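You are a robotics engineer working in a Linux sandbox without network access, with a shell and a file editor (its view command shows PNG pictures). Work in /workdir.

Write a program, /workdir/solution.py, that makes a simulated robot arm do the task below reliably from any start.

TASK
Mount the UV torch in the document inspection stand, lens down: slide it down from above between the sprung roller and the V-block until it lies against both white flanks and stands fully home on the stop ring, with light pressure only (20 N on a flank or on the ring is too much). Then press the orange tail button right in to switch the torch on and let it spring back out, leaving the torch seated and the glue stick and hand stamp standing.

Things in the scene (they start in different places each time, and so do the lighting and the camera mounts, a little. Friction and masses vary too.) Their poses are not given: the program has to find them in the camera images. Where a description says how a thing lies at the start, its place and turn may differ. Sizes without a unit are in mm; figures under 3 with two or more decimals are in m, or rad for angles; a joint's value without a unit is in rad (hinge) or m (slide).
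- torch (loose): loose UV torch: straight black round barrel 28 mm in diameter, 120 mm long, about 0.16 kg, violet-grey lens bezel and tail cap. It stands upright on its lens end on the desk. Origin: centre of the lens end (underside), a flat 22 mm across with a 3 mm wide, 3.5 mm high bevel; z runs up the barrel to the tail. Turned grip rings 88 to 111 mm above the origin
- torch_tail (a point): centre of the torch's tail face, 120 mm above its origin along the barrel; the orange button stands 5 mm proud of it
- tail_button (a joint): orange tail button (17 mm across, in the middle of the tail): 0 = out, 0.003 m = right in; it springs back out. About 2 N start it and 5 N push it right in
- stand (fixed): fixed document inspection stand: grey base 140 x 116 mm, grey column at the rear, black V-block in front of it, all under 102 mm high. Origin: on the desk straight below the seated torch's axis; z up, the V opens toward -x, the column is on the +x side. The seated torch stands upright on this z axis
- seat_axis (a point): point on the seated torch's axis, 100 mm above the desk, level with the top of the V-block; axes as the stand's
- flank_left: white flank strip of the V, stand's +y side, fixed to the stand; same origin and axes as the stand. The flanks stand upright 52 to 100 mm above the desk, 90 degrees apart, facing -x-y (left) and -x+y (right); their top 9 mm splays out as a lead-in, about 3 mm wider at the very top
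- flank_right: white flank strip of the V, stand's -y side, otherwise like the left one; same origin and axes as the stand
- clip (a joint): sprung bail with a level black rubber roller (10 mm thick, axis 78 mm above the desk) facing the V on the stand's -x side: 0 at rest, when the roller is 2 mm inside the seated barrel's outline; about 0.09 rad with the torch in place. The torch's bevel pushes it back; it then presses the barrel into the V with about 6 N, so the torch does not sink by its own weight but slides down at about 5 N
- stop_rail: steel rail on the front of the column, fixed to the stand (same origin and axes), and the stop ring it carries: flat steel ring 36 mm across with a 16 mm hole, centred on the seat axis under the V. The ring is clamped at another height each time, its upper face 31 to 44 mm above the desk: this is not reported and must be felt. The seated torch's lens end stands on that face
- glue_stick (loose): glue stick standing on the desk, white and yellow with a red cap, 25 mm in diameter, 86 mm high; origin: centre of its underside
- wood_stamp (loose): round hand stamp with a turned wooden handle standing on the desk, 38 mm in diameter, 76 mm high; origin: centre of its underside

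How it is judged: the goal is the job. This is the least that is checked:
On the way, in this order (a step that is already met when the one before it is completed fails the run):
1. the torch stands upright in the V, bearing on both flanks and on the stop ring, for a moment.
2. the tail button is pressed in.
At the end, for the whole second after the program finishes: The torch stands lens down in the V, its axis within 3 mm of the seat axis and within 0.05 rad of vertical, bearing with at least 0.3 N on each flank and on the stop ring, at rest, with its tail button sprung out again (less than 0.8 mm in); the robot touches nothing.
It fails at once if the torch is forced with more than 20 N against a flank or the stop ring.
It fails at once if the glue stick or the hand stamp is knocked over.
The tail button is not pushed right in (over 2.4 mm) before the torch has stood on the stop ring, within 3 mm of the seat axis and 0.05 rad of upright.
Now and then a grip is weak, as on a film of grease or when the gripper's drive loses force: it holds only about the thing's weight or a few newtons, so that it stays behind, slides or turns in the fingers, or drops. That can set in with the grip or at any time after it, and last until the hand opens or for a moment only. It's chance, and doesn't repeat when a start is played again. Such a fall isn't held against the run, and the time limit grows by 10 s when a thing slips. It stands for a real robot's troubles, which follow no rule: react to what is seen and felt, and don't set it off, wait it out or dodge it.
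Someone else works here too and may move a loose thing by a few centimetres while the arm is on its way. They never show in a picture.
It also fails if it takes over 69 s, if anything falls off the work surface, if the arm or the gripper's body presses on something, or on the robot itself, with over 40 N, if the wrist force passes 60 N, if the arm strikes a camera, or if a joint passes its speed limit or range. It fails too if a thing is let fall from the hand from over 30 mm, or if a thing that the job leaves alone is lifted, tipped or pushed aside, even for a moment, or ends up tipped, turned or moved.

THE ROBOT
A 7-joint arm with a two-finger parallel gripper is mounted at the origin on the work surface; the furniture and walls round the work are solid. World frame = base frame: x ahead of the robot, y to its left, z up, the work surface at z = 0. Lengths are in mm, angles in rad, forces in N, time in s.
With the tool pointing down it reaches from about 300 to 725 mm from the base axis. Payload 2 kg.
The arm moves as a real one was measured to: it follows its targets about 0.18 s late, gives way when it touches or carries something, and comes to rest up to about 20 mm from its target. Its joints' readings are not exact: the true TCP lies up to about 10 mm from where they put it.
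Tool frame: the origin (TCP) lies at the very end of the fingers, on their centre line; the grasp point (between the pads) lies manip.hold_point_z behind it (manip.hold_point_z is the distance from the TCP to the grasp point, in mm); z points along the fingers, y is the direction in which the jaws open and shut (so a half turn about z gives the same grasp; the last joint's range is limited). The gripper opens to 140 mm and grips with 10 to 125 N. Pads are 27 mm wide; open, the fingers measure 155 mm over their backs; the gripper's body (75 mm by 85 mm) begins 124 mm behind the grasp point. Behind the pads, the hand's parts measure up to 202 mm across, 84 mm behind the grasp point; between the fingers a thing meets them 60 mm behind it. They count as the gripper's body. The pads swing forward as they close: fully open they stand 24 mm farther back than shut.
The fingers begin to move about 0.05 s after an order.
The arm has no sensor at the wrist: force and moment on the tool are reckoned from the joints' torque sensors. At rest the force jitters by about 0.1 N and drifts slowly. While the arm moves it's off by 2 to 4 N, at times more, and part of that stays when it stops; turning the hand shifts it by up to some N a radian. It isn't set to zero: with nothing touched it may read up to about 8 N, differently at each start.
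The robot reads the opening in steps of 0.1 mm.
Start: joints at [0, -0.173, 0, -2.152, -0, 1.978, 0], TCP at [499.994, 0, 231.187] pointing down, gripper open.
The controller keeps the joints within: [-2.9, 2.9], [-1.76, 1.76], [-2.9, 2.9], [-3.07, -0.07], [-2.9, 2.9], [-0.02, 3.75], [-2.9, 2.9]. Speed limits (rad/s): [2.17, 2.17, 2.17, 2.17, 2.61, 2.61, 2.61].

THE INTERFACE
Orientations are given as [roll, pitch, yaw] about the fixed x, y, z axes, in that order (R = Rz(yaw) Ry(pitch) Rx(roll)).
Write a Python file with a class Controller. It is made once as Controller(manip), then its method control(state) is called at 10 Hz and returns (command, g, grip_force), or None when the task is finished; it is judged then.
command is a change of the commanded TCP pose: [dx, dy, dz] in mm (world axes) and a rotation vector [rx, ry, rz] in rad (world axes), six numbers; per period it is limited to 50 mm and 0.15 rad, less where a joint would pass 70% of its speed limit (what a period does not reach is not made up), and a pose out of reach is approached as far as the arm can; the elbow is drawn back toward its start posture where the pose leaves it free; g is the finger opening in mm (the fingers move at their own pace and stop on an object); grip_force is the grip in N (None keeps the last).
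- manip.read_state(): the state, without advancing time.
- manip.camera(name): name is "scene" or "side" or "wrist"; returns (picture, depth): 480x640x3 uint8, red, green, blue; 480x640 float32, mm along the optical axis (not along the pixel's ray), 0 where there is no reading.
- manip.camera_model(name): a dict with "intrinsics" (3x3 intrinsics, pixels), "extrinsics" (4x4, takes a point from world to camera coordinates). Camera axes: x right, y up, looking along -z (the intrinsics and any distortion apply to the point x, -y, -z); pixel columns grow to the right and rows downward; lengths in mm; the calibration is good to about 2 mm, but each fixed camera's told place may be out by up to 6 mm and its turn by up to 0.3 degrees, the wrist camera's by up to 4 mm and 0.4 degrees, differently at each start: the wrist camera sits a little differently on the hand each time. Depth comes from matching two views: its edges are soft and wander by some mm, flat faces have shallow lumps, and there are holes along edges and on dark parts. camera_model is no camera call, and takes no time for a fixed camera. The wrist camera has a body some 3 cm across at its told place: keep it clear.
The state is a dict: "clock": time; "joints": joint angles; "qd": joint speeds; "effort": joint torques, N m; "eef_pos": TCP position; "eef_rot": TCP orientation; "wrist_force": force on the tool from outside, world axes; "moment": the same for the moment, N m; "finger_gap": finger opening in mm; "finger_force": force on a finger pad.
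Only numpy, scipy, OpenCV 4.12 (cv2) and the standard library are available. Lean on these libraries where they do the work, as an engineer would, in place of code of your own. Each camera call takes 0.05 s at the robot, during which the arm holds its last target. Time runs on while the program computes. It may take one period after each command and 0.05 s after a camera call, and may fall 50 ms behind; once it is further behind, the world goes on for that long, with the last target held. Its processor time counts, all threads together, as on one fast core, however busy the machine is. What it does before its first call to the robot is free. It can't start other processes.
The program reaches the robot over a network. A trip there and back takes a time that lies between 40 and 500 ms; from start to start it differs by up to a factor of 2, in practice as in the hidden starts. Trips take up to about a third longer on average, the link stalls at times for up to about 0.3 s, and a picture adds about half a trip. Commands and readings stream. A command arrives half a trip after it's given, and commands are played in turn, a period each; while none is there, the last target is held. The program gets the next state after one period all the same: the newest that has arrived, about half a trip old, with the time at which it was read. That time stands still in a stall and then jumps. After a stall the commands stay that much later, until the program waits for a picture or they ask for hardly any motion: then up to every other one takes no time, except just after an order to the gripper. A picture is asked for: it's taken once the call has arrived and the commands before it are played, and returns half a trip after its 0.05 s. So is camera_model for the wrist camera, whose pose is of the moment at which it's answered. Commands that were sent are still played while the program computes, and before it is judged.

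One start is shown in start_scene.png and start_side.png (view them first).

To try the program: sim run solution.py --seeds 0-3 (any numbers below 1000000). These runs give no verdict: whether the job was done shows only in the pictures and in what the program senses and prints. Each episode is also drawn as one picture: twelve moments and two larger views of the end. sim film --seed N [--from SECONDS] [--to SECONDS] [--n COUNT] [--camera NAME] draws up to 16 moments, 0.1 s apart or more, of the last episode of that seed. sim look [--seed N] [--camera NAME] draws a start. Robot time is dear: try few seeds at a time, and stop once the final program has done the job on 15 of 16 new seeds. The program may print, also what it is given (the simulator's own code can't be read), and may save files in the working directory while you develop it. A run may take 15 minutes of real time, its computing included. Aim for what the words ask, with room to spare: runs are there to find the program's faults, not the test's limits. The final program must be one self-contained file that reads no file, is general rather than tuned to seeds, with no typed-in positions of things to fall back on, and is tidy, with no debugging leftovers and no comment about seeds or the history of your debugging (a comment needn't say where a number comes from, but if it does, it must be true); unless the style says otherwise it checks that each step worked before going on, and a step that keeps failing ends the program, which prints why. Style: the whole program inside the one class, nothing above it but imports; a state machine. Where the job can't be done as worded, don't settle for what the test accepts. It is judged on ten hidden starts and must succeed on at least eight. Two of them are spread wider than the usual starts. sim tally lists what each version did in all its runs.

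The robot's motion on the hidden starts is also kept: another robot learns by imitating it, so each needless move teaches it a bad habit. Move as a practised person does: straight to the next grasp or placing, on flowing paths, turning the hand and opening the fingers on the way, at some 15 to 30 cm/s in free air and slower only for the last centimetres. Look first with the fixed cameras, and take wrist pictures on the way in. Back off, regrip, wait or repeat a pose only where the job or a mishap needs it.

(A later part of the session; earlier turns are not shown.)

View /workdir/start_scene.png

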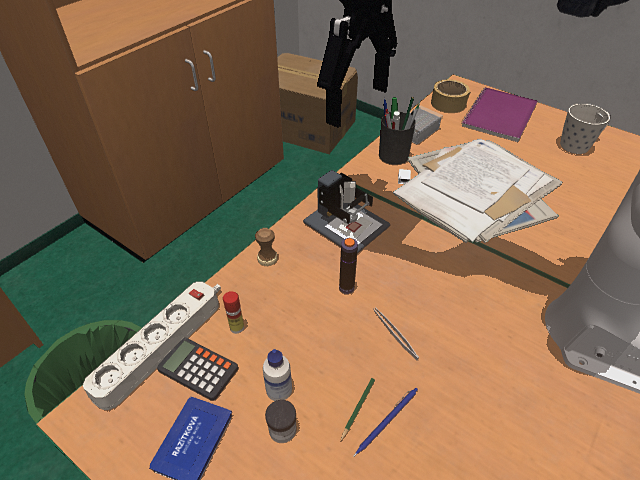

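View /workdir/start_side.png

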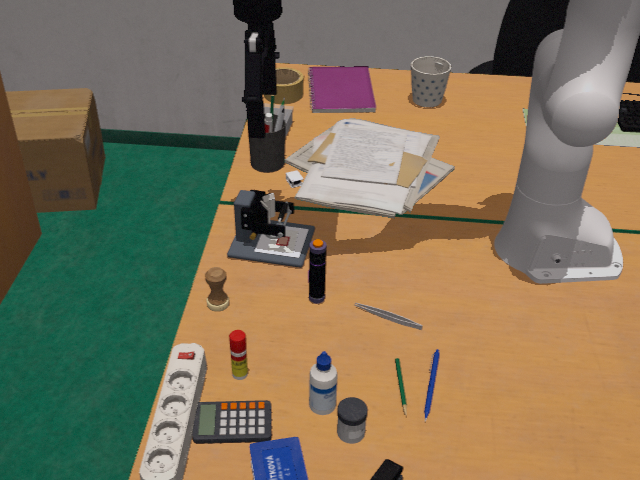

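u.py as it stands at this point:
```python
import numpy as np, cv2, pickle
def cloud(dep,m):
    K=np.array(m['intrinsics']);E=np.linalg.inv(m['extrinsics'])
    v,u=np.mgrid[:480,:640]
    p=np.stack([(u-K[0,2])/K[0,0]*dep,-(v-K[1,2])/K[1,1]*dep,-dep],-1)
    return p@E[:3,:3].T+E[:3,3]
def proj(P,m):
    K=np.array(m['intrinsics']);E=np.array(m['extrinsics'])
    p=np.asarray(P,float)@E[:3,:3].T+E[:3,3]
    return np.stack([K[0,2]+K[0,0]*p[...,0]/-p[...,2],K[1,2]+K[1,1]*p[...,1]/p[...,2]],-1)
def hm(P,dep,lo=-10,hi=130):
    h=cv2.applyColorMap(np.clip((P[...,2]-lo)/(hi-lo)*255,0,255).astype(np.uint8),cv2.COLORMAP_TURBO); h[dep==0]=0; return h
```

```bash
cd /workdir; cat > ex1.py <<'E'
import numpy as np, pickle, cv2
from scipy.spatial.transform import Rotation as Ro
class Controller:
    def __init__(s, manip):
        s.m=manip; s.g=s.run(); s.log=[]; s.pics=[]; s.gap=140
    def control(s, st):
        s.st=st
        if not s.log:
            s.p=np.array([499.994,0,231.187]); s.R=Ro.from_euler('xyz',[np.pi,0,0])
        s.log.append((st,s.p.copy(),s.R.as_rotvec()))
        try: p,R=next(s.g)
        except StopIteration:
            pickle.dump((s.log,s.pics),open('data/ex1.pkl','wb')); return None
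        c=np.r_[p-s.p,(R*s.R.inv()).as_rotvec()]; s.p=p.copy(); s.R=R
        return c,s.gap,30
    def move(s,p,yaw,n,w=8):
        p0=s.p.copy();R0=s.R; rv=(Ro.from_euler('xyz',[np.pi,0,yaw])*R0.inv()).as_rotvec()
        for i in range(1,n+1):
            t=i/n; t=t*t*(3-2*t)
            yield p0+(np.array(p)-p0)*t, Ro.from_rotvec(rv*t)*R0
        for i in range(w): yield s.p,s.R
    def pic(s):
        a=s.m.camera('wrist'); st=s.m.read_state(); s.pics.append(a+(s.m.camera_model('wrist'),st))
    def run(s):
        s.pic()
        for p,y,n in [((480,60,230),-.2,8),((480,60,140),-.2,8),((480,60,230),1.4,20),((480,60,230),-1.5,32),((480,170,230),0,20),((400,100,230),0,8),((600,100,230),0,12)]:
            yield from s.move(p,y,n); s.pic()
        s.gap=60
        yield from s.move((500,60,200),0,10); s.pic()
        s.gap=0
        for d in np.eye(3):
            yield from s.move(s.p+d*12,0,24,3)
            yield from s.move(s.p-d*12,0,24,3)
        s.pic()
E
sim run ex1.py --seeds 0; python3 -c "
from u import *
from scipy.spatial.transform import Rotation as Ro
np.set_printoptions(precision=2,suppress=True,linewidth=170)
log,pics=pickle.load(open('data/ex1.pkl','rb'))
for st,p,r in log:
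    print('%.2f'%st['clock'],p,st['eef_pos']-p,(Ro.from_euler('xyz',st['eef_rot'])*Ro.from_rotvec(r).inv()).as_rotvec()*100,st['wrist_force'],'%.0f'%st['finger_gap'])
np.set_printoptions(precision=4)
for im,dep,m,st in pics:
    P=cloud(dep,m)
    k=(dep>0)&(abs(P[...,2])<15)&(im[...,0].astype(int)-im[...,2]>40)&(P[...,0]>250)&(P[...,1]>-50)
    Q=P[k]
    for _ in range(3):
        A=np.c_[Q[:,:2]-st['eef_pos'][:2],np.ones(len(Q))];s=np.linalg.lstsq(A,Q[:,2],rcond=None)[0];r=Q[:,2]-A@s;Q=Q[abs(r)<2.5*r.std()]
    print(st['eef_pos'],st['eef_rot'],s,r.std())
    T=np.eye(4);T[:3,:3]=Ro.from_euler('xyz',st['eef_rot']).as_matrix();T[:3,3]=st['eef_pos']
    M=np.linalg.inv(T)@np.linalg.inv(m['extrinsics'])
print(M)
ims=[p[0][...,::-1] for p in pics][1:]
cv2.imwrite('m.png',np.vstack([np.hstack(ims[i:i+3]) for i in (0,3,6)]))
" > o.txt; head -c 29000 o.txt
```

```bash
cd /workdir; tail -n 100 o.txt
```

View /workdir/m.png

```text
seed 0: ran (39.5 s)
  peaks (forces smoothed over 0.04 s; joint_speed as a share of its limit): {'wrist_N': 1.21, 'joint_speed': 0.51}
seed 0 drawn, picture: /workdir/pics/film_5_0.png
1 run
0.00 [499.99   0.   231.19] [-0.18  0.   -1.83] [-0.    0.35 -0.  ] [ 1.9   2.01 -3.26] 140
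0.42 [499.13   2.58 231.14] [ 0.68 -2.58 -1.78] [0.   0.35 0.86] [ 1.82  1.85 -3.23] 140
0.53 [496.87   9.38 231.  ] [ 2.95 -9.38 -1.64] [0.01 0.35 3.13] [ 1.83  1.83 -3.3 ] 140
0.62 [493.67  18.98 230.81] [  6.15 -18.99  -1.46] [0.01 0.35 6.33] [ 1.85  1.82 -3.23] 140
0.72 [490.    30.   230.59] [  9.8  -29.56  -1.26] [0.01 0.36 9.81] [ 1.86  1.63 -3.78] 140
0.82 [486.33  41.02 230.38] [ 13.05 -37.08  -1.49] [-0.08  0.46 11.86] [ 1.87  1.79 -2.71] 140
0.93 [483.12  50.62 230.19] [ 14.76 -36.89  -2.75] [-0.32  0.77 11.86] [ 2.12  0.71 -4.17] 140
1.03 [480.86  57.42 230.05] [ 14.88 -32.1   -4.15] [-0.6   1.09 10.93] [ 2.61  2.26 -3.38] 140
1.12 [480.  60. 230.] [ 13.42 -24.85  -4.99] [-0.82  1.27  9.26] [ 1.87  2.15 -4.91] 140
1.22 [480.  60. 230.] [ 10.42 -14.53  -5.37] [-0.98  1.35  6.42] [ 3.7   2.35 -4.37] 140
1.32 [480.  60. 230.] [ 7.61 -6.89 -5.12] [-1.11  1.29  4.18] [ 1.6   2.2  -3.02] 140
1.42 [480.  60. 230.] [ 6.07 -4.05 -4.7 ] [-1.17  1.21  3.18] [ 2.05  3.18 -4.5 ] 140
1.51 [480.  60. 230.] [ 5.34 -3.73 -4.36] [-1.19  1.14  2.73] [ 2.85  2.2  -4.21] 140
1.62 [480.  60. 230.] [ 5.   -3.78 -4.26] [-1.19  1.12  2.53] [ 2.79  2.45 -4.03] 140
1.72 [480.  60. 230.] [ 4.88 -3.8  -4.38] [-1.2   1.15  2.45] [ 2.97  2.81 -4.32] 140
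1.83 [480.  60. 230.] [ 4.79 -3.81 -4.47] [-1.2   1.17  2.41] [ 3.26  2.57 -4.47] 140
1.93 [480.  60. 230.] [ 4.77 -3.82 -4.5 ] [-1.2   1.17  2.38] [ 3.46  2.68 -4.55] 140
2.42 [480.    60.   226.13] [ 4.76 -3.77 -0.61] [-1.13  1.18  2.32] [ 3.13  2.93 -4.92] 140
2.53 [480.    60.   215.94] [ 4.75 -3.75  9.58] [-1.13  1.18  2.32] [ 3.16  2.89 -4.77] 140
2.62 [480.    60.   201.52] [ 4.23 -3.79 23.43] [-1.14  1.3   2.32] [ 3.57  2.79 -4.46] 140
2.73 [480.  60. 185.] [ 2.24 -3.98 37.06] [-1.15  1.71  2.31] [ 2.6   2.21 -4.21] 140
2.82 [480.    60.   168.48] [ 1.18 -4.07 47.32] [-1.12  1.6   2.3 ] [ 2.29  2.03 -2.51] 140
2.92 [480.    60.   154.06] [-0.07 -4.1  49.73] [-1.04  1.29  2.29] [ 3.06  2.29 -3.37] 140
3.03 [480.    60.   143.87] [-1.01 -3.94 43.75] [-0.95  1.09  2.29] [ 3.5   2.5  -3.88] 140
3.13 [480.  60. 140.] [-1.92 -3.74 31.28] [-0.85  1.2   2.29] [ 2.39  0.66 -4.15] 140
3.23 [480.  60. 140.] [-2.57 -3.57 17.26] [-0.77  1.4   2.27] [ 2.07  1.58 -2.44] 140
3.33 [480.  60. 140.] [-3.3  -3.44  5.12] [-0.7   1.74  2.25] [ 1.84  2.1  -4.57] 140
3.43 [480.  60. 140.] [-3.88 -3.39 -2.09] [-0.65  2.12  2.23] [ 1.02  1.92 -4.93] 140
3.53 [480.  60. 140.] [-3.85 -3.34 -3.56] [-0.63  2.23  2.21] [ 0.71  3.11 -3.47] 140
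3.63 [480.  60. 140.] [-3.61 -3.25 -3.5 ] [-0.6   2.16  2.21] [ 0.61  2.58 -3.33] 140
3.73 [480.  60. 140.] [-3.52 -3.15 -3.47] [-0.59  2.13  2.2 ] [ 0.65  2.71 -3.76] 140
3.83 [480.  60. 140.] [-3.51 -3.05 -3.47] [-0.57  2.13  2.2 ] [ 0.69  2.53 -3.54] 140
3.92 [480.  60. 140.] [-3.5  -3.   -3.46] [-0.55  2.13  2.19] [ 0.61  2.6  -3.59] 140
4.41 [480.    60.   140.65] [-3.51 -2.87 -4.1 ] [-0.52  2.13  1.02] [ 0.8   2.77 -3.75] 140
4.52 [480.    60.   142.52] [-3.52 -2.86 -5.97] [-0.55  2.12 -2.3 ] [ 0.71  2.69 -3.74] 140
4.62 [480.    60.   145.47] [-3.53 -2.72 -8.91] [-0.6   2.1  -7.51] [ 0.46  2.59 -3.78] 140
4.70 [480.    60.   149.36] [ -3.6   -2.18 -12.81] [ -0.67   2.08 -14.3 ] [ 0.67  2.63 -3.51] 140
4.80 [480.    60.   154.06] [ -3.73  -1.09 -17.5 ] [ -0.72   2.06 -20.87] [ 0.76  2.39 -4.31] 140
4.92 [480.    60.   159.44] [ -3.54  -0.28 -22.24] [ -0.69   1.93 -25.21] [ 1.84  2.42 -4.63] 140
5.02 [480.    60.   165.36] [ -2.25  -0.09 -25.96] [ -0.55   1.48 -29.19] [ 0.58  2.4  -5.14] 140
5.10 [480.    60.   171.68] [ -0.22   0.01 -29.14] [ -0.34   0.84 -33.82] [-0.04  2.26 -4.39] 140
5.22 [480.    60.   178.27] [  3.     0.3  -30.02] [  0.06  -0.16 -34.82] [ 0.45  1.83 -3.15] 140
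5.32 [480.  60. 185.] [  3.89   0.54 -31.03] [  0.25  -0.45 -36.51] [ 0.92  2.95 -6.44] 140
5.42 [480.    60.   191.73] [  3.99   0.85 -31.31] [  0.39  -0.49 -37.45] [-1.15  1.83 -4.49] 140
5.51 [480.    60.   198.32] [  3.93   1.18 -31.62] [  0.51  -0.47 -38.63] [-0.71  1.82 -5.46] 140
5.62 [480.    60.   204.64] [  3.8    1.61 -30.38] [  0.66  -0.44 -37.13] [-2.68  2.17 -4.25] 140
5.69 [480.    60.   210.56] [  3.69   1.91 -31.12] [  0.78  -0.39 -38.8 ] [-2.25  0.72 -4.79] 140
5.81 [480.    60.   215.94] [  3.49   2.41 -28.69] [  0.94  -0.33 -34.82] [-3.11  2.97 -5.  ] 140
5.91 [480.    60.   220.64] [  3.33   2.85 -27.02] [  1.08  -0.27 -32.03] [-2.98  0.35 -3.75] 140
5.99 [480.    60.   224.53] [  3.21   3.2  -25.92] [  1.19  -0.22 -30.18] [-3.24  2.02 -3.77] 140
6.10 [480.    60.   227.48] [  3.1    3.46 -22.91] [  1.25  -0.21 -24.92] [-3.77  1.93 -5.39] 140
6.22 [480.    60.   229.35] [  3.07   3.6  -19.43] [  1.27  -0.24 -19.09] [-2.74 -1.31 -4.35] 140
6.31 [480.  60. 230.] [  3.01   3.69 -16.72] [  1.25  -0.24 -14.05] [-4.27  0.68 -4.13] 140
6.41 [480.  60. 230.] [  2.99   3.79 -13.75] [ 1.23 -0.25 -8.56] [-3.86 -0.85 -3.76] 140
6.51 [480.  60. 230.] [  3.04   3.88 -11.65] [ 1.22 -0.28 -4.82] [-4.92 -0.61 -3.53] 140
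6.61 [480.  60. 230.] [  3.14   3.89 -10.58] [ 1.21 -0.3  -2.88] [-4.71 -0.55 -4.01] 140
6.71 [480.  60. 230.] [  3.17   3.89 -10.36] [ 1.21 -0.3  -2.11] [-4.49  0.25 -4.12] 140
6.81 [480.  60. 230.] [  3.1    3.88 -10.38] [ 1.21 -0.28 -1.82] [-5.05  0.12 -4.35] 140
6.91 [480.  60. 230.] [  3.08   3.88 -10.38] [ 1.2  -0.27 -1.7 ] [-5.07  0.36 -4.2 ] 140
7.02 [480.  60. 230.] [  3.07   3.88 -10.39] [ 1.2  -0.27 -1.64] [-5.12  0.29 -4.36] 140
7.12 [480.  60. 230.] [  3.07   3.88 -10.39] [ 1.2  -0.27 -1.61] [-5.15  0.33 -4.35] 140
7.56 [480.  60. 230.] [  3.07   3.88 -10.39] [ 1.2  -0.28 -0.72] [-4.92  0.24 -4.38] 140
7.67 [480.  60. 230.] [  3.07   3.88 -10.39] [ 1.2  -0.29  1.71] [-4.91  0.31 -4.47] 140
7.78 [480.  60. 230.] [  3.07   3.88 -10.39] [ 1.19 -0.32  5.62] [-4.86  0.33 -4.44] 140
7.86 [480.  60. 230.] [  3.07   3.88 -10.38] [ 1.19 -0.35 10.91] [-4.87  0.29 -4.41] 140
7.97 [480.  60. 230.] [  3.1    3.65 -10.39] [ 1.18 -0.38 16.56] [-5.06 -0.14 -4.45] 140
8.07 [480.  60. 230.] [  3.18   3.03 -10.38] [ 1.16 -0.41 21.16] [-4.18  0.25 -3.91] 140
8.18 [480.  60. 230.] [  3.27   2.39 -10.37] [ 1.07 -0.44 24.67] [-4.22  0.07 -4.04] 140
8.26 [480.  60. 230.] [  3.31   2.12 -10.34] [ 0.96 -0.47 29.85] [-4.56 -0.26 -3.59] 140
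8.37 [480.  60. 230.] [  3.35   1.88 -10.31] [ 0.8  -0.48 32.97] [-3.91 -0.62 -3.63] 140
8.47 [480.  60. 230.] [  3.38   1.64 -10.28] [ 0.62 -0.49 36.07] [-3.16  0.5  -4.05] 140
8.57 [480.  60. 230.] [  3.43   1.32 -10.25] [ 0.43 -0.5  38.75] [-3.26  1.61 -3.68] 140
8.68 [480.  60. 230.] [  3.49   0.86 -10.23] [ 0.22 -0.49 40.15] [-2.94  1.36 -3.97] 140
8.76 [480.  60. 230.] [  3.55   0.45 -10.22] [ 0.04 -0.48 43.92] [-1.45  2.1  -4.76] 140
8.88 [480.  60. 230.] [  3.65  -0.14 -10.19] [-0.19 -0.46 43.55] [-2.19  3.01 -4.43] 140
8.97 [480.  60. 230.] [  3.76  -0.62 -10.15] [-0.38 -0.45 45.77] [-2.25  1.13 -3.64] 140
9.07 [480.  60. 230.] [  3.89  -1.13 -10.08] [-0.59 -0.44 46.64] [-2.04  1.24 -3.53] 140
9.17 [480.  60. 230.] [  4.03  -1.64 -10.02] [-0.8  -0.43 47.16] [ 0.1   3.29 -3.82] 140
9.27 [480.  60. 230.] [ 4.14 -1.98 -9.98] [-0.94 -0.42 47.31] [ 0.11  3.47 -2.21] 140
9.36 [480.  60. 230.] [ 4.21 -2.15 -9.96] [-1.01 -0.41 48.22] [ 2.98  4.01 -4.69] 140
9.45 [480.  60. 230.] [ 4.27 -2.28 -9.94] [-1.07 -0.41 48.77] [ 1.03  2.53 -4.01] 140
9.55 [480.  60. 230.] [ 4.33 -2.42 -9.94] [-1.11 -0.41 47.83] [ 1.82  2.27 -4.16] 140
9.67 [480.  60. 230.] [ 4.38 -2.58 -9.97] [-1.16 -0.41 44.33] [ 2.23  0.28 -2.97] 140
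9.78 [480.  60. 230.] [  4.41  -2.74 -10.01] [-1.2  -0.42 41.63] [ 3.37  0.6  -4.03] 140
9.88 [480.  60. 230.] [  4.43  -2.88 -10.06] [-1.23 -0.42 39.68] [ 4.    0.75 -3.33] 140
9.96 [480.  60. 230.] [  4.44  -2.99 -10.11] [-1.26 -0.41 39.36] [ 3.74 -0.97 -3.37] 140
10.07 [480.  60. 230.] [  4.44  -3.13 -10.17] [-1.28 -0.41 35.69] [ 4.98  0.77 -4.06] 140
10.18 [480.  60. 230.] [  4.44  -3.26 -10.23] [-1.3  -0.42 31.78] [ 5.89 -0.65 -4.44] 140
10.28 [480.  60. 230.] [  4.45  -3.37 -10.28] [-1.3  -0.44 28.46] [ 5.53 -2.45 -4.23] 140
10.38 [480.  60. 230.] [  4.45  -3.48 -10.32] [-1.31 -0.45 24.79] [ 5.02 -0.81 -3.53] 140
10.47 [480.  60. 230.] [  4.46  -3.57 -10.34] [-1.3  -0.47 20.78] [ 5.94 -0.08 -4.45] 140
10.57 [480.  60. 230.] [  4.47  -3.65 -10.35] [-1.29 -0.5  16.94] [ 5.34 -1.9  -3.63] 140
10.67 [480.  60. 230.] [  4.47  -3.71 -10.35] [-1.28 -0.53 12.13] [ 6.35 -2.72 -3.15] 140
10.78 [480.  60. 230.] [  4.47  -3.71 -10.35] [-1.27 -0.55  7.54] [ 4.66 -2.24 -2.95] 140
10.87 [480.  60. 230.] [  4.47  -3.71 -10.35] [-1.26 -0.57  4.98] [ 4.67 -2.11 -2.55] 140
10.97 [480.  60. 230.] [  4.47  -3.71 -10.35] [-1.25 -0.58  3.51] [ 5.32 -2.   -3.77] 140
11.06 [480.  60. 230.] [  4.47  -3.71 -10.35] [-1.25 -0.58  2.95] [ 5.36 -2.3  -3.95] 140
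11.18 [480.  60. 230.] [  4.48  -3.71 -10.35] [-1.25 -0.59  2.66] [ 4.9  -2.49 -4.37] 140
11.26 [480.  60. 230.] [  4.47  -3.71 -10.35] [-1.25 -0.59  2.57] [ 4.7  -2.58 -4.37] 140
11.35 [480.  60. 230.] [  4.47  -3.72 -10.35] [-1.25 -0.59  2.51] [ 4.57 -2.39 -4.58] 140
11.47 [480.  60. 230.] [  4.5   -3.96 -10.34] [-1.24 -0.59  2.44] [ 4.64 -2.48 -4.75] 140
11.95 [480.   60.8 230. ] [  4.54  -4.8  -10.23] [-1.03 -0.59  1.23] [ 5.64 -2.38 -4.64] 140
12.05 [480.    63.08 230.  ] [  4.53  -7.03 -10.23] [-1.02 -0.61 -1.88] [ 5.46 -2.56 -4.77] 140
12.15 [480.    66.68 230.  ] [  4.49 -10.3  -10.22] [-0.98 -0.64 -6.73] [ 5.97 -2.86 -4.69] 140
12.25 [480.    71.44 230.  ] [  4.32 -13.52 -10.19] [ -0.91  -0.66 -12.9 ] [ 5.06 -2.58 -4.28] 140
12.35 [480.    77.19 230.  ] [  3.92 -15.96 -10.17] [ -0.84  -0.69 -18.67] [ 4.59 -2.26 -3.01] 140
12.45 [480.    83.76 230.  ] [  3.41 -18.12 -10.07] [ -0.76  -0.72 -23.23] [ 5.39 -2.65 -4.42] 140
12.55 [480.    90.99 230.  ] [  2.96 -20.54  -9.81] [ -0.68  -0.79 -27.59] [ 6.17 -2.54 -3.49] 140
12.65 [480.    98.72 230.  ] [  2.53 -22.83  -9.37] [ -0.57  -0.88 -30.91] [ 5.89 -2.36 -4.09] 140
12.74 [480.   106.78 230.  ] [  2.08 -25.1   -8.82] [ -0.46  -0.99 -34.11] [ 5.76 -1.45 -3.56] 140
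12.85 [480. 115. 230.] [  1.42 -25.55  -8.04] [ -0.33  -1.13 -35.03] [ 5.22 -1.95 -3.32] 140
12.95 [480.   123.22 230.  ] [  0.68 -25.96  -7.2 ] [ -0.2   -1.29 -35.95] [ 5.69 -2.59 -3.72] 140
13.04 [480.   131.28 230.  ] [ -0.05 -26.54  -6.38] [ -0.07  -1.44 -37.06] [ 5.59 -1.23 -3.97] 140
13.15 [480.   139.01 230.  ] [ -0.71 -25.22  -5.63] [  0.06  -1.57 -35.64] [ 5.31  0.03 -4.26] 140
13.23 [480.   146.24 230.  ] [ -1.01 -25.47  -5.34] [  0.17  -1.61 -36.26] [ 4.17 -0.28 -3.92] 140
13.32 [480.   152.81 230.  ] [ -1.2  -24.45  -5.28] [  0.26  -1.6  -35.18] [ 2.25 -0.05 -3.03] 140
13.43 [480.   158.56 230.  ] [ -1.25 -21.52  -5.4 ] [  0.34  -1.57 -31.56] [ 2.35  1.73 -3.93] 140
13.54 [480.   163.32 230.  ] [ -1.2  -18.11  -5.56] [  0.41  -1.53 -27.3 ] [ 3.44  2.62 -4.45] 140
13.63 [480.   166.92 230.  ] [ -1.11 -15.48  -5.67] [  0.46  -1.51 -24.18] [ 2.74 -0.78 -5.08] 140
13.72 [480.  169.2 230. ] [ -0.98 -12.24  -5.75] [  0.51  -1.51 -20.01] [ 3.54  2.25 -4.71] 140
13.85 [480. 170. 230.] [-0.8  -6.65 -5.8 ] [  0.55  -1.51 -12.66] [ 1.43  2.53 -2.32] 140
13.95 [480. 170. 230.] [-0.64 -2.66 -5.84] [ 0.58 -1.52 -7.53] [-0.58  2.5  -3.44] 140
14.03 [480. 170. 230.] [-0.51 -0.29 -5.89] [ 0.6  -1.52 -4.57] [ 1.21  3.3  -4.05] 140
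14.13 [480. 170. 230.] [-0.32  1.29 -5.95] [ 0.64 -1.51 -2.61] [ 0.81  2.77 -3.85] 140
14.25 [480. 170. 230.] [-0.1   1.73 -5.99] [ 0.67 -1.49 -1.78] [ 0.76  2.5  -3.42] 140
14.33 [480. 170. 230.] [ 0.02  1.62 -5.98] [ 0.7  -1.49 -1.58] [ 0.6   2.22 -3.65] 140
14.43 [480. 170. 230.] [ 0.12  1.45 -5.93] [ 0.74 -1.48 -1.49] [ 0.77  1.92 -3.57] 140
14.54 [480. 170. 230.] [ 0.14  1.44 -5.91] [ 0.77 -1.48 -1.46] [ 0.64  1.93 -3.53] 140
14.65 [480. 170. 230.] [ 0.1   1.55 -5.9 ] [ 0.79 -1.47 -1.44] [ 0.8   1.87 -3.84] 140
15.12 [476.56 166.99 230.  ] [ 3.44  4.84 -5.88] [ 0.87 -1.45 -1.41] [ 0.86  1.86 -3.83] 140
15.21 [467.5  159.06 230.  ] [12.51 12.77 -5.88] [ 0.87 -1.45 -1.4 ] [ 0.8   1.85 -3.79] 140
15.30 [454.69 147.85 230.  ] [25.16 23.7  -5.94] [ 0.85 -1.38 -1.41] [ 1.11  1.73 -3.8 ] 140
15.38 [440. 135. 230.] [39.33 35.48 -6.16] [ 0.8  -1.14 -1.4 ] [ 0.54  1.73 -4.24] 140
15.51 [425.31 122.15 230.  ] [51.28 43.4  -6.92] [ 0.64 -0.39 -1.34] [ 1.64  3.07 -3.93] 140
15.61 [412.5  110.94 230.  ] [57.32 46.35 -7.93] [ 0.53  0.27 -1.32] [ 3.76  3.86 -3.28] 140
15.72 [403.44 103.01 230.  ] [54.05 41.77 -8.06] [ 0.4   0.83 -1.3 ] [ 3.45  3.92 -3.66] 140
15.82 [400. 100. 230.] [43.48 32.25 -6.81] [ 0.37  1.05 -1.29] [ 1.17  2.66 -4.4 ] 140
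15.92 [400. 100. 230.] [29.52 20.74 -4.9 ] [ 0.46  0.95 -1.29] [ 1.78  3.9  -4.46] 140
16.02 [400. 100. 230.] [18.11 12.2  -3.13] [ 0.66  0.55 -1.32] [ 0.97  2.   -3.57] 140
16.11 [400. 100. 230.] [11.14  8.1  -2.05] [ 0.84  0.09 -1.32] [ 0.6  2.2 -3.5] 140
16.21 [400. 100. 230.] [ 6.84  6.76 -1.7 ] [ 0.94 -0.16 -1.29] [ 1.14  2.33 -3.88] 140
16.32 [400. 100. 230.] [ 5.08  6.33 -2.24] [ 0.93 -0.1  -1.28] [ 0.72  2.53 -2.89] 140
16.40 [400. 100. 230.] [ 4.6   6.21 -2.8 ] [ 0.9   0.02 -1.27] [ 0.52  2.41 -3.29] 140
16.51 [400. 100. 230.] [ 4.34  6.15 -3.09] [ 0.88  0.08 -1.26] [ 1.4   2.63 -3.54] 140
16.60 [400. 100. 230.] [ 4.33  6.14 -3.11] [ 0.88  0.08 -1.25] [ 1.39  2.71 -3.43] 140
17.09 [403.94 100.   230.  ] [ 0.39  6.14 -3.11] [ 0.88  0.08 -1.22] [ 1.44  2.57 -3.48] 140
17.18 [414.81 100.   230.  ] [-10.49   6.14  -3.11] [ 0.88  0.08 -1.22] [ 1.4   2.57 -3.55] 140
17.29 [431.25 100.   230.  ] [-26.92   6.12  -3.11] [ 0.88  0.08 -1.19] [ 1.46  2.48 -3.62] 140
17.39 [451.85 100.   230.  ] [-47.4    5.7   -3.23] [ 0.88  0.11 -1.15] [ 1.27  2.04 -3.71] 140
17.48 [475.23 100.   230.  ] [-68.45   4.8   -3.06] [ 0.83  0.14 -1.09] [-0.69  0.73 -4.81] 140
17.58 [500. 100. 230.] [-84.59   3.91  -1.41] [ 0.81  0.01 -1.04] [-1.12  2.28 -5.86] 140
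17.69 [524.77 100.   230.  ] [-92.05   3.37   1.05] [ 0.95 -0.3  -1.03] [-0.93  3.71 -3.35] 140
17.79 [548.15 100.   230.  ] [-94.11   2.81   2.51] [ 1.02 -0.49 -1.06] [ 0.13  3.05 -2.79] 140
17.88 [568.75 100.   230.  ] [-92.38   2.15   2.71] [ 0.94 -0.57 -1.08] [ 1.25  2.3  -4.56] 140
17.98 [585.19 100.   230.  ] [-84.75   1.56   1.86] [ 0.78 -0.77 -1.1 ] [ 0.09  1.48 -2.83] 140
18.08 [596.06 100.   230.  ] [-66.79   1.05  -0.18] [ 0.52 -1.23 -1.09] [ 1.46  3.03 -3.1 ] 140
18.18 [600. 100. 230.] [-45.64   0.81  -2.63] [ 0.27 -1.82 -1.07] [ 0.45  2.29 -5.02] 140
18.26 [600. 100. 230.] [-29.53   0.67  -4.6 ] [ 0.08 -2.13 -1.06] [ 1.26  1.88 -3.65] 140
18.38 [600. 100. 230.] [-11.77   0.34  -7.36] [-0.25 -1.99 -1.05] [ 1.74  2.2  -3.15] 140
18.48 [600. 100. 230.] [-2.62  0.19 -9.02] [-0.47 -1.72 -1.07] [ 2.71  2.06 -3.09] 140
18.59 [600. 100. 230.] [ 0.95  0.29 -9.33] [-0.57 -1.54 -1.08] [ 1.87  2.29 -3.04] 140
18.68 [600. 100. 230.] [ 1.6   0.4  -8.59] [-0.59 -1.5  -1.08] [ 1.31  2.86 -3.73] 140
18.79 [600. 100. 230.] [ 1.88  0.45 -7.32] [-0.58 -1.52 -1.08] [ 0.78  2.78 -4.12] 140
18.88 [600. 100. 230.] [ 2.04  0.47 -6.85] [-0.58 -1.55 -1.08] [ 1.23  2.22 -4.19] 140
18.98 [600. 100. 230.] [ 2.07  0.41 -6.78] [-0.58 -1.55 -1.09] [ 1.23  2.   -4.31] 140
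19.48 [597.2   98.88 229.16] [ 4.92  0.86 -5.95] [-0.58 -1.54 -1.17] [ 1.31  2.41 -4.63] 140
19.58 [589.6   95.84 226.88] [12.54  3.91 -3.65] [-0.58 -1.54 -1.17] [ 1.64  2.51 -4.71] 134
19.68 [578.4   91.36 223.52] [23.66  8.29 -0.31] [-0.58 -1.51 -1.17] [ 1.32  2.69 -4.39] 111
19.77 [564.8   85.92 219.44] [37.06 13.12  3.62] [-0.6  -1.43 -1.17] [ 1.54  2.83 -3.79] 86
19.86 [550.  80. 215.] [50.23 17.58  6.6 ] [-0.65 -1.09 -1.18] [ 2.16  2.95 -3.87] 66
19.98 [535.2   74.08 210.56] [55.68 19.14  6.16] [-0.82  0.3  -1.22] [ 2.47  2.68 -2.75] 60
20.08 [521.6   68.64 206.48] [54.75 18.93  5.68] [-0.93  1.91 -1.26] [ 2.23  4.51 -4.67] 60
20.18 [510.4   64.16 203.12] [52.82 18.42  5.96] [-0.86  2.62 -1.3 ] [ 2.52  2.58 -3.41] 60
20.27 [502.8   61.12 200.84] [46.92 16.53  5.39] [-0.69  2.9  -1.32] [ 2.12  1.81 -4.54] 60
20.38 [500.  60. 200.] [33.68 12.24  2.93] [-0.45  3.04 -1.35] [ 1.66  1.08 -4.01] 60
20.48 [500.  60. 200.] [19.21  7.76 -0.06] [-0.22  3.08 -1.37] [ 3.26  2.17 -4.27] 60
20.58 [500.  60. 200.] [ 8.92  4.89 -2.03] [-0.04  3.02 -1.37] [ 1.92  3.16 -3.58] 60
20.68 [500.  60. 200.] [ 3.    3.53 -2.9 ] [ 0.07  2.89 -1.37] [ 1.89  2.4  -4.57] 60
20.78 [500.  60. 200.] [-0.08  3.11 -3.13] [ 0.15  2.71 -1.36] [ 1.46  3.28 -3.28] 60
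20.88 [500.  60. 200.] [-0.74  3.05 -3.33] [ 0.18  2.62 -1.35] [ 1.42  2.71 -3.06] 60
20.96 [500.  60. 200.] [-0.74  3.05 -3.57] [ 0.18  2.59 -1.35] [ 1.68  2.83 -3.33] 60
21.08 [500.  60. 200.] [-0.74  2.97 -3.76] [ 0.19  2.58 -1.35] [ 1.53  2.77 -3.29] 60
21.16 [500.  60. 200.] [-0.72  2.85 -3.77] [ 0.19  2.58 -1.35] [ 1.49  2.84 -3.18] 60
21.62 [500.06  60.   200.  ] [-0.7   2.31 -3.77] [ 0.18  2.57 -1.37] [ 1.35  3.47 -3.06] 60
21.72 [500.24  60.   200.  ] [-0.87  2.35 -3.76] [ 0.18  2.57 -1.36] [ 1.43  3.49 -3.2 ] 56
21.82 [500.52  60.   200.  ] [-1.14  2.36 -3.76] [ 0.17  2.57 -1.36] [ 1.5   3.65 -3.15] 31
21.92 [500.89  60.   200.  ] [-1.51  2.34 -3.76] [ 0.17  2.56 -1.36] [ 1.4   3.56 -2.96] 6
22.01 [501.35  60.   200.  ] [-1.91  2.31 -3.75] [ 0.16  2.55 -1.36] [ 1.28  3.7  -3.04] 0
22.12 [501.88  60.   200.  ] [-2.34  2.25 -3.72] [ 0.15  2.52 -1.35] [ 1.33  3.63 -3.13] 0
22.15 [502.47  60.   200.  ] [-2.91  2.23 -3.72] [ 0.14  2.51 -1.35] [ 1.28  3.66 -3.15] 0
22.15 [503.11  60.   200.  ] [-3.56  2.23 -3.72] [ 0.14  2.51 -1.35] [ 1.28  3.66 -3.15] 0
22.43 [503.8  60.  200. ] [-3.93  2.03 -3.65] [ 0.13  2.43 -1.34] [ 1.39  3.94 -3.18] 0
22.51 [504.51  60.   200.  ] [-4.62  2.   -3.64] [ 0.13  2.42 -1.34] [ 1.33  3.96 -3.2 ] 0
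22.61 [505.25  60.   200.  ] [-5.28  1.98 -3.63] [ 0.13  2.4  -1.34] [ 1.18  3.75 -3.23] 0
22.71 [506.  60. 200.] [-5.88  1.94 -3.59] [ 0.13  2.36 -1.34] [ 1.53  3.62 -3.59] 0
22.82 [506.75  60.   200.  ] [-6.43  1.86 -3.55] [ 0.12  2.31 -1.33] [ 1.55  4.06 -3.53] 0
22.93 [507.49  60.   200.  ] [-6.96  1.77 -3.5 ] [ 0.12  2.25 -1.33] [ 1.46  3.91 -3.47] 0
23.02 [508.2  60.  200. ] [-7.49  1.68 -3.46] [ 0.12  2.2  -1.32] [ 1.37  3.44 -3.11] 0
23.12 [508.89  60.   200.  ] [-7.95  1.58 -3.41] [ 0.12  2.14 -1.32] [ 1.31  3.03 -3.08] 0
23.23 [509.53  60.   200.  ] [-8.39  1.5  -3.37] [ 0.12  2.08 -1.32] [ 0.94  3.48 -3.22] 0
23.32 [510.12  60.   200.  ] [-8.8   1.42 -3.32] [ 0.12  2.03 -1.31] [ 1.16  3.49 -3.45] 0
23.43 [510.65  60.   200.  ] [-9.12  1.33 -3.28] [ 0.12  1.98 -1.31] [ 1.07  3.4  -3.47] 0
23.51 [511.11  60.   200.  ] [-9.41  1.27 -3.24] [ 0.12  1.93 -1.31] [ 0.98  3.55 -3.34] 0
23.62 [511.48  60.   200.  ] [-9.57  1.19 -3.19] [ 0.12  1.87 -1.3 ] [ 1.05  2.91 -3.71] 0
23.71 [511.76  60.   200.  ] [-9.71  1.13 -3.16] [ 0.12  1.84 -1.3 ] [ 0.78  2.66 -3.46] 0
23.80 [511.94  60.   200.  ] [-9.75  1.06 -3.13] [ 0.12  1.8  -1.3 ] [ 0.87  2.68 -3.61] 0
23.91 [512.  60. 200.] [-9.66  1.   -3.1 ] [ 0.12  1.76 -1.3 ] [ 0.88  2.73 -3.73] 0
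24.02 [512.  60. 200.] [-9.53  0.94 -3.07] [ 0.12  1.72 -1.3 ] [ 0.92  2.78 -4.13] 0
24.06 [512.  60. 200.] [-9.49  0.92 -3.06] [ 0.12  1.71 -1.3 ] [ 1.01  2.68 -4.31] 0
24.06 [512.  60. 200.] [-9.49  0.92 -3.06] [ 0.12  1.71 -1.3 ] [ 1.01  2.68 -4.31] 0
24.31 [511.94  60.   200.  ] [-9.26  0.82 -3.09] [ 0.1   1.67 -1.29] [ 1.32  2.44 -4.05] 0
24.42 [511.76  60.   200.  ] [-9.07  0.8  -3.13] [ 0.09  1.68 -1.29] [ 1.38  2.35 -3.91] 0
24.50 [511.48  60.   200.  ] [-8.79  0.8  -3.14] [ 0.09  1.68 -1.29] [ 1.27  2.36 -3.96] 0
24.62 [511.11  60.   200.  ] [-8.42  0.79 -3.14] [ 0.08  1.68 -1.29] [ 1.4   2.47 -3.88] 0
24.73 [510.65  60.   200.  ] [-7.96  0.79 -3.14] [ 0.07  1.67 -1.28] [ 1.07  2.55 -3.84] 0
24.81 [510.12  60.   200.  ] [-7.43  0.8  -3.14] [ 0.07  1.67 -1.28] [ 1.13  2.57 -3.87] 0
24.92 [509.53  60.   200.  ] [-6.84  0.82 -3.14] [ 0.06  1.67 -1.28] [ 1.1   2.51 -3.87] 0
25.02 [508.89  60.   200.  ] [-6.2   0.85 -3.14] [ 0.06  1.67 -1.27] [ 1.24  2.41 -3.96] 0
25.10 [508.2  60.  200. ] [-5.52  0.89 -3.14] [ 0.05  1.67 -1.26] [ 1.13  2.43 -3.99] 0
25.22 [507.49  60.   200.  ] [-4.81  0.94 -3.13] [ 0.05  1.67 -1.25] [ 1.1   2.48 -4.02] 0
25.32 [506.75  60.   200.  ] [-4.08  0.99 -3.14] [ 0.04  1.67 -1.24] [ 1.1   2.53 -4.04] 0
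25.43 [506.  60. 200.] [-3.34  1.06 -3.13] [ 0.04  1.67 -1.22] [ 1.31  2.46 -4.12] 0
25.52 [505.25  60.   200.  ] [-2.6   1.12 -3.13] [ 0.03  1.67 -1.21] [ 1.17  2.46 -3.89] 0
25.62 [504.51  60.   200.  ] [-1.87  1.19 -3.13] [ 0.03  1.67 -1.19] [ 1.24  2.31 -3.79] 0
25.71 [503.8  60.  200. ] [-1.16  1.24 -3.13] [ 0.02  1.67 -1.18] [ 1.18  2.32 -3.63] 0
25.78 [503.11  60.   200.  ] [-0.48  1.3  -3.13] [ 0.02  1.67 -1.17] [ 1.23  2.38 -3.4 ] 0
25.78 [502.47  60.   200.  ] [ 0.17  1.3  -3.13] [ 0.02  1.67 -1.17] [ 1.23  2.38 -3.4 ] 0
26.01 [501.88  60.   200.  ] [ 0.74  1.44 -3.13] [ 0.01  1.66 -1.14] [ 1.21  2.26 -3.16] 0
26.12 [501.35  60.   200.  ] [ 1.26  1.51 -3.13] [ 0.01  1.66 -1.12] [ 1.28  2.23 -3.13] 0
26.23 [500.89  60.   200.  ] [ 1.71  1.55 -3.13] [ 0.01  1.66 -1.12] [ 1.22  2.13 -3.17] 0
26.31 [500.52  60.   200.  ] [ 2.08  1.58 -3.13] [ 0.    1.66 -1.11] [ 1.23  2.03 -3.4 ] 0
26.40 [500.24  60.   200.  ] [ 2.31  1.62 -3.18] [-0.    1.67 -1.1 ] [ 0.98  1.99 -3.33] 0
26.52 [500.06  60.   200.  ] [ 2.24  1.65 -3.42] [-0.01  1.73 -1.09] [ 0.98  1.93 -3.24] 0
26.60 [500.  60. 200.] [ 2.11  1.66 -3.6 ] [-0.02  1.76 -1.08] [ 0.78  1.51 -3.44] 0
26.73 [500.  60. 200.] [ 1.83  1.67 -3.88] [-0.03  1.82 -1.07] [ 0.77  1.48 -3.63] 0
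26.82 [500.  60. 200.] [ 1.66  1.67 -4.05] [-0.03  1.86 -1.06] [ 1.03  1.15 -3.54] 0
26.92 [500.  60. 200.] [ 1.57  1.68 -4.14] [-0.04  1.88 -1.06] [ 0.91  1.11 -3.71] 0
26.92 [500.    60.06 200.  ] [ 1.57  1.62 -4.14] [-0.04  1.88 -1.06] [ 0.91  1.11 -3.71] 0
26.92 [500.    60.24 200.  ] [ 1.57  1.44 -4.14] [-0.04  1.88 -1.06] [ 0.91  1.11 -3.71] 0
27.23 [500.    60.52 200.  ] [ 1.53  1.14 -4.18] [-0.05  1.89 -1.06] [ 0.97  1.36 -3.72] 0
27.32 [500.    60.89 200.  ] [ 1.53  0.77 -4.18] [-0.05  1.89 -1.06] [ 1.04  1.31 -3.78] 0
27.42 [500.    61.35 200.  ] [ 1.52  0.39 -4.18] [-0.05  1.89 -1.04] [ 1.24  1.37 -3.55] 0
27.52 [500.    61.88 200.  ] [ 1.49  0.07 -4.18] [-0.06  1.89 -1.  ] [ 1.07  1.49 -3.44] 0
27.62 [500.    62.47 200.  ] [ 1.46 -0.28 -4.18] [-0.06  1.89 -0.95] [ 0.84  1.79 -3.52] 0
27.73 [500.    63.11 200.  ] [ 1.42 -0.56 -4.18] [-0.07  1.88 -0.88] [ 0.71  1.49 -3.69] 0
27.82 [500.   63.8 200. ] [ 1.37 -0.9  -4.18] [-0.08  1.88 -0.81] [ 0.5   1.35 -3.78] 0
27.92 [500.    64.51 200.  ] [ 1.32 -1.19 -4.18] [-0.09  1.88 -0.72] [ 0.39  1.79 -3.6 ] 0
28.01 [500.    65.25 200.  ] [ 1.27 -1.51 -4.18] [-0.1   1.88 -0.63] [-0.04  1.7  -3.56] 0
28.12 [500.  66. 200.] [ 1.19 -1.68 -4.18] [-0.12  1.88 -0.51] [ 0.27  1.94 -3.26] 0
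28.22 [500.    66.75 200.  ] [ 1.13 -1.95 -4.18] [-0.13  1.88 -0.42] [ 0.1   1.77 -3.82] 0
28.32 [500.    67.49 200.  ] [ 1.06 -2.12 -4.18] [-0.14  1.88 -0.3 ] [ 0.57  1.73 -3.48] 0
28.41 [500.   68.2 200. ] [ 1.   -2.39 -4.17] [-0.15  1.87 -0.21] [ 1.05  1.8  -3.55] 0
28.42 [500.    68.89 200.  ] [ 1.   -3.03 -4.17] [-0.15  1.87 -0.2 ] [ 0.91  1.87 -3.54] 0
28.42 [500.    69.53 200.  ] [ 1.   -3.67 -4.17] [-0.15  1.87 -0.2 ] [ 0.91  1.87 -3.54] 0
28.72 [500.    70.12 200.  ] [ 0.79 -2.7  -4.17] [-0.19  1.87  0.12] [ 2.28  2.43 -3.87] 0
28.81 [500.    70.65 200.  ] [ 0.75 -2.94 -4.17] [-0.2   1.87  0.18] [ 1.85  2.9  -3.73] 0
28.92 [500.    71.11 200.  ] [ 0.73 -3.24 -4.17] [-0.21  1.87  0.22] [ 1.71  2.63 -3.76] 0
29.02 [500.    71.48 200.  ] [ 0.69 -3.34 -4.17] [-0.21  1.87  0.27] [ 1.73  2.6  -3.61] 0
29.11 [500.    71.76 200.  ] [ 0.64 -3.25 -4.17] [-0.22  1.86  0.35] [ 1.52  1.96 -3.78] 0
29.23 [500.    71.94 200.  ] [ 0.57 -2.91 -4.17] [-0.23  1.86  0.46] [ 1.35  1.93 -3.92] 0
29.32 [500.  72. 200.] [ 0.52 -2.61 -4.17] [-0.24  1.86  0.53] [ 1.67  1.97 -3.93] 0
29.43 [500.  72. 200.] [ 0.47 -2.28 -4.17] [-0.25  1.86  0.6 ] [ 1.57  1.89 -4.23] 0
29.50 [500.  72. 200.] [ 0.45 -2.07 -4.17] [-0.26  1.86  0.64] [ 1.59  1.82 -4.08] 0
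29.62 [500.  72. 200.] [ 0.42 -1.85 -4.17] [-0.26  1.86  0.69] [ 1.29  2.04 -4.44] 0
29.73 [500.    71.94 200.  ] [ 0.41 -1.76 -4.17] [-0.26  1.86  0.69] [ 1.47  1.94 -4.43] 0
29.81 [500.    71.76 200.  ] [ 0.41 -1.58 -4.17] [-0.26  1.86  0.69] [ 1.42  2.07 -4.39] 0
29.92 [500.    71.48 200.  ] [ 0.41 -1.3  -4.17] [-0.26  1.86  0.69] [ 1.37  2.1  -4.41] 0
30.01 [500.    71.11 200.  ] [ 0.41 -0.93 -4.17] [-0.26  1.86  0.69] [ 1.42  2.04 -4.37] 0
30.12 [500.    70.65 200.  ] [ 0.41 -0.47 -4.17] [-0.26  1.86  0.69] [ 1.44  1.98 -4.42] 0
30.15 [500.    70.12 200.  ] [ 0.41  0.06 -4.17] [-0.26  1.86  0.69] [ 1.41  1.98 -4.34] 0
30.15 [500.    69.53 200.  ] [ 0.41  0.65 -4.17] [-0.26  1.86  0.69] [ 1.41  1.98 -4.34] 0
30.42 [500.    68.89 200.  ] [ 0.41  1.29 -4.17] [-0.26  1.86  0.69] [ 1.51  2.01 -4.37] 0
30.52 [500.   68.2 200. ] [ 0.41  1.98 -4.17] [-0.26  1.86  0.69] [ 1.53  1.98 -4.35] 0
30.62 [500.    67.49 200.  ] [ 0.41  2.7  -4.17] [-0.26  1.86  0.69] [ 1.52  2.04 -4.27] 0
30.73 [500.    66.75 200.  ] [ 0.41  3.44 -4.17] [-0.26  1.86  0.69] [ 1.54  2.   -4.33] 0
30.82 [500.  66. 200.] [ 0.41  4.18 -4.17] [-0.26  1.86  0.69] [ 1.55  2.   -4.27] 0
30.91 [500.    65.25 200.  ] [ 0.41  4.92 -4.17] [-0.26  1.86  0.69] [ 1.48  2.03 -4.24] 0
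31.02 [500.    64.51 200.  ] [ 0.44  5.48 -4.17] [-0.26  1.86  0.66] [ 1.69  1.98 -4.29] 0
31.11 [500.   63.8 200. ] [ 0.49  5.8  -4.17] [-0.26  1.86  0.57] [ 1.39  2.08 -4.3 ] 0
31.22 [500.    63.11 200.  ] [ 0.58  5.84 -4.17] [-0.26  1.86  0.45] [ 2.02  2.12 -4.37] 0
31.32 [500.    62.47 200.  ] [ 0.67  5.85 -4.17] [-0.26  1.86  0.32] [ 2.4   2.28 -4.63] 0
31.42 [500.    61.88 200.  ] [ 0.75  5.84 -4.17] [-0.26  1.86  0.2 ] [ 2.19  2.43 -4.55] 0
31.51 [500.    61.35 200.  ] [ 0.82  5.85 -4.17] [-0.26  1.86  0.1 ] [ 1.81  2.55 -4.26] 0
31.62 [500.    60.89 200.  ] [ 0.9   5.7  -4.17] [-0.25  1.86 -0.03] [ 1.42  2.3  -3.89] 0
31.72 [500.    60.52 200.  ] [ 0.98  5.51 -4.17] [-0.25  1.86 -0.14] [ 1.71  2.74 -3.9 ] 0
31.82 [500.    60.24 200.  ] [ 1.05  5.25 -4.17] [-0.24  1.86 -0.25] [ 1.58  2.54 -3.49] 0
31.82 [500.    60.06 200.  ] [ 1.05  5.42 -4.17] [-0.24  1.86 -0.25] [ 1.58  2.54 -3.49] 0
32.02 [500.  60. 200.] [ 1.17  4.55 -4.17] [-0.23  1.86 -0.44] [ 2.3   2.86 -3.41] 0
32.12 [500.  60. 200.] [ 1.22  4.16 -4.17] [-0.23  1.86 -0.52] [ 2.22  2.6  -3.52] 0
32.23 [500.  60. 200.] [ 1.26  3.86 -4.17] [-0.23  1.86 -0.58] [ 1.8   2.75 -3.42] 0
32.32 [500.  60. 200.] [ 1.28  3.64 -4.17] [-0.23  1.86 -0.62] [ 1.83  2.86 -3.41] 0
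32.42 [500.    60.   200.06] [ 1.3   3.51 -4.23] [-0.23  1.86 -0.65] [ 1.85  3.09 -3.37] 0
32.52 [500.    60.   200.24] [ 1.3   3.49 -4.4 ] [-0.23  1.86 -0.65] [ 1.78  3.   -3.5 ] 0
32.59 [500.    60.   200.52] [ 1.3   3.49 -4.69] [-0.23  1.86 -0.65] [ 1.78  2.92 -3.52] 0
32.73 [500.    60.   200.89] [ 1.3   3.48 -5.06] [-0.23  1.86 -0.65] [ 1.75  2.98 -3.4 ] 0
32.81 [500.    60.   201.35] [ 1.31  3.47 -5.52] [-0.23  1.86 -0.65] [ 1.67  2.98 -3.39] 0
32.92 [500.    60.   201.88] [ 1.31  3.44 -6.04] [-0.23  1.86 -0.66] [ 1.45  2.9  -3.3 ] 0
33.01 [500.    60.   202.47] [ 1.31  3.42 -6.64] [-0.23  1.86 -0.66] [ 1.48  2.97 -3.26] 0
33.11 [500.    60.   203.11] [ 1.31  3.4  -7.28] [-0.23  1.86 -0.67] [ 1.42  3.   -3.13] 0
33.23 [500.   60.  203.8] [ 1.33  3.37 -7.92] [-0.23  1.85 -0.67] [ 1.59  2.94 -3.26] 0
33.32 [500.    60.   204.51] [ 1.38  3.36 -8.45] [-0.22  1.82 -0.68] [ 1.88  3.02 -3.13] 0
33.42 [500.    60.   205.25] [ 1.49  3.36 -8.81] [-0.21  1.74 -0.68] [ 1.85  3.05 -3.17] 0
33.52 [500.  60. 206.] [ 1.63  3.36 -9.03] [-0.2   1.64 -0.68] [ 1.4   3.31 -3.75] 0
33.62 [500.    60.   206.75] [ 1.78  3.37 -9.19] [-0.18  1.52 -0.69] [ 1.54  3.12 -4.2 ] 0
33.72 [500.    60.   207.49] [ 1.95  3.38 -9.33] [-0.16  1.41 -0.69] [ 1.64  3.13 -4.31] 0
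33.79 [500.   60.  208.2] [ 2.06  3.39 -9.6 ] [-0.15  1.32 -0.69] [ 1.52  3.13 -4.06] 0
33.92 [500.    60.   208.89] [ 2.26  3.4  -9.57] [-0.13  1.18 -0.69] [ 1.05  2.44 -3.27] 0
34.01 [500.    60.   209.53] [ 2.39  3.41 -9.7 ] [-0.12  1.08 -0.69] [ 1.19  2.32 -3.95] 0
34.12 [500.    60.   210.12] [ 2.56  3.42 -9.65] [-0.1   0.95 -0.7 ] [ 1.13  2.44 -3.71] 0
34.23 [500.    60.   210.65] [ 2.7   3.42 -9.65] [-0.09  0.85 -0.7 ] [ 1.02  2.33 -4.07] 0
34.30 [500.    60.   211.11] [ 2.8   3.43 -9.72] [-0.08  0.77 -0.7 ] [ 1.36  2.56 -3.78] 0
34.39 [500.    60.   211.48] [ 2.91  3.44 -9.65] [-0.07  0.69 -0.7 ] [ 1.91  2.07 -4.18] 0
34.39 [500.    60.   211.76] [ 2.91  3.44 -9.93] [-0.07  0.69 -0.7 ] [ 1.91  2.07 -4.18] 0
34.62 [500.    60.   211.94] [ 3.17  3.44 -9.13] [-0.04  0.5  -0.71] [ 1.73  2.23 -3.32] 0
34.73 [500.  60. 212.] [ 3.25  3.45 -8.88] [-0.03  0.43 -0.71] [ 1.68  2.56 -3.  ] 0
34.83 [500.  60. 212.] [ 3.31  3.44 -8.64] [-0.03  0.39 -0.71] [ 1.73  2.23 -2.9 ] 0
34.92 [500.  60. 212.] [ 3.35  3.44 -8.48] [-0.02  0.36 -0.71] [ 1.87  2.2  -3.12] 0
35.02 [500.  60. 212.] [ 3.38  3.43 -8.36] [-0.02  0.33 -0.71] [ 1.87  2.38 -3.4 ] 0
35.09 [500.    60.   211.94] [ 3.39  3.43 -8.26] [-0.02  0.33 -0.72] [ 1.99  2.34 -3.41] 0
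35.23 [500.    60.   211.76] [ 3.4   3.41 -8.07] [-0.02  0.32 -0.72] [ 1.91  2.36 -3.48] 0
35.31 [500.    60.   211.48] [ 3.4   3.4  -7.79] [-0.02  0.32 -0.72]
```

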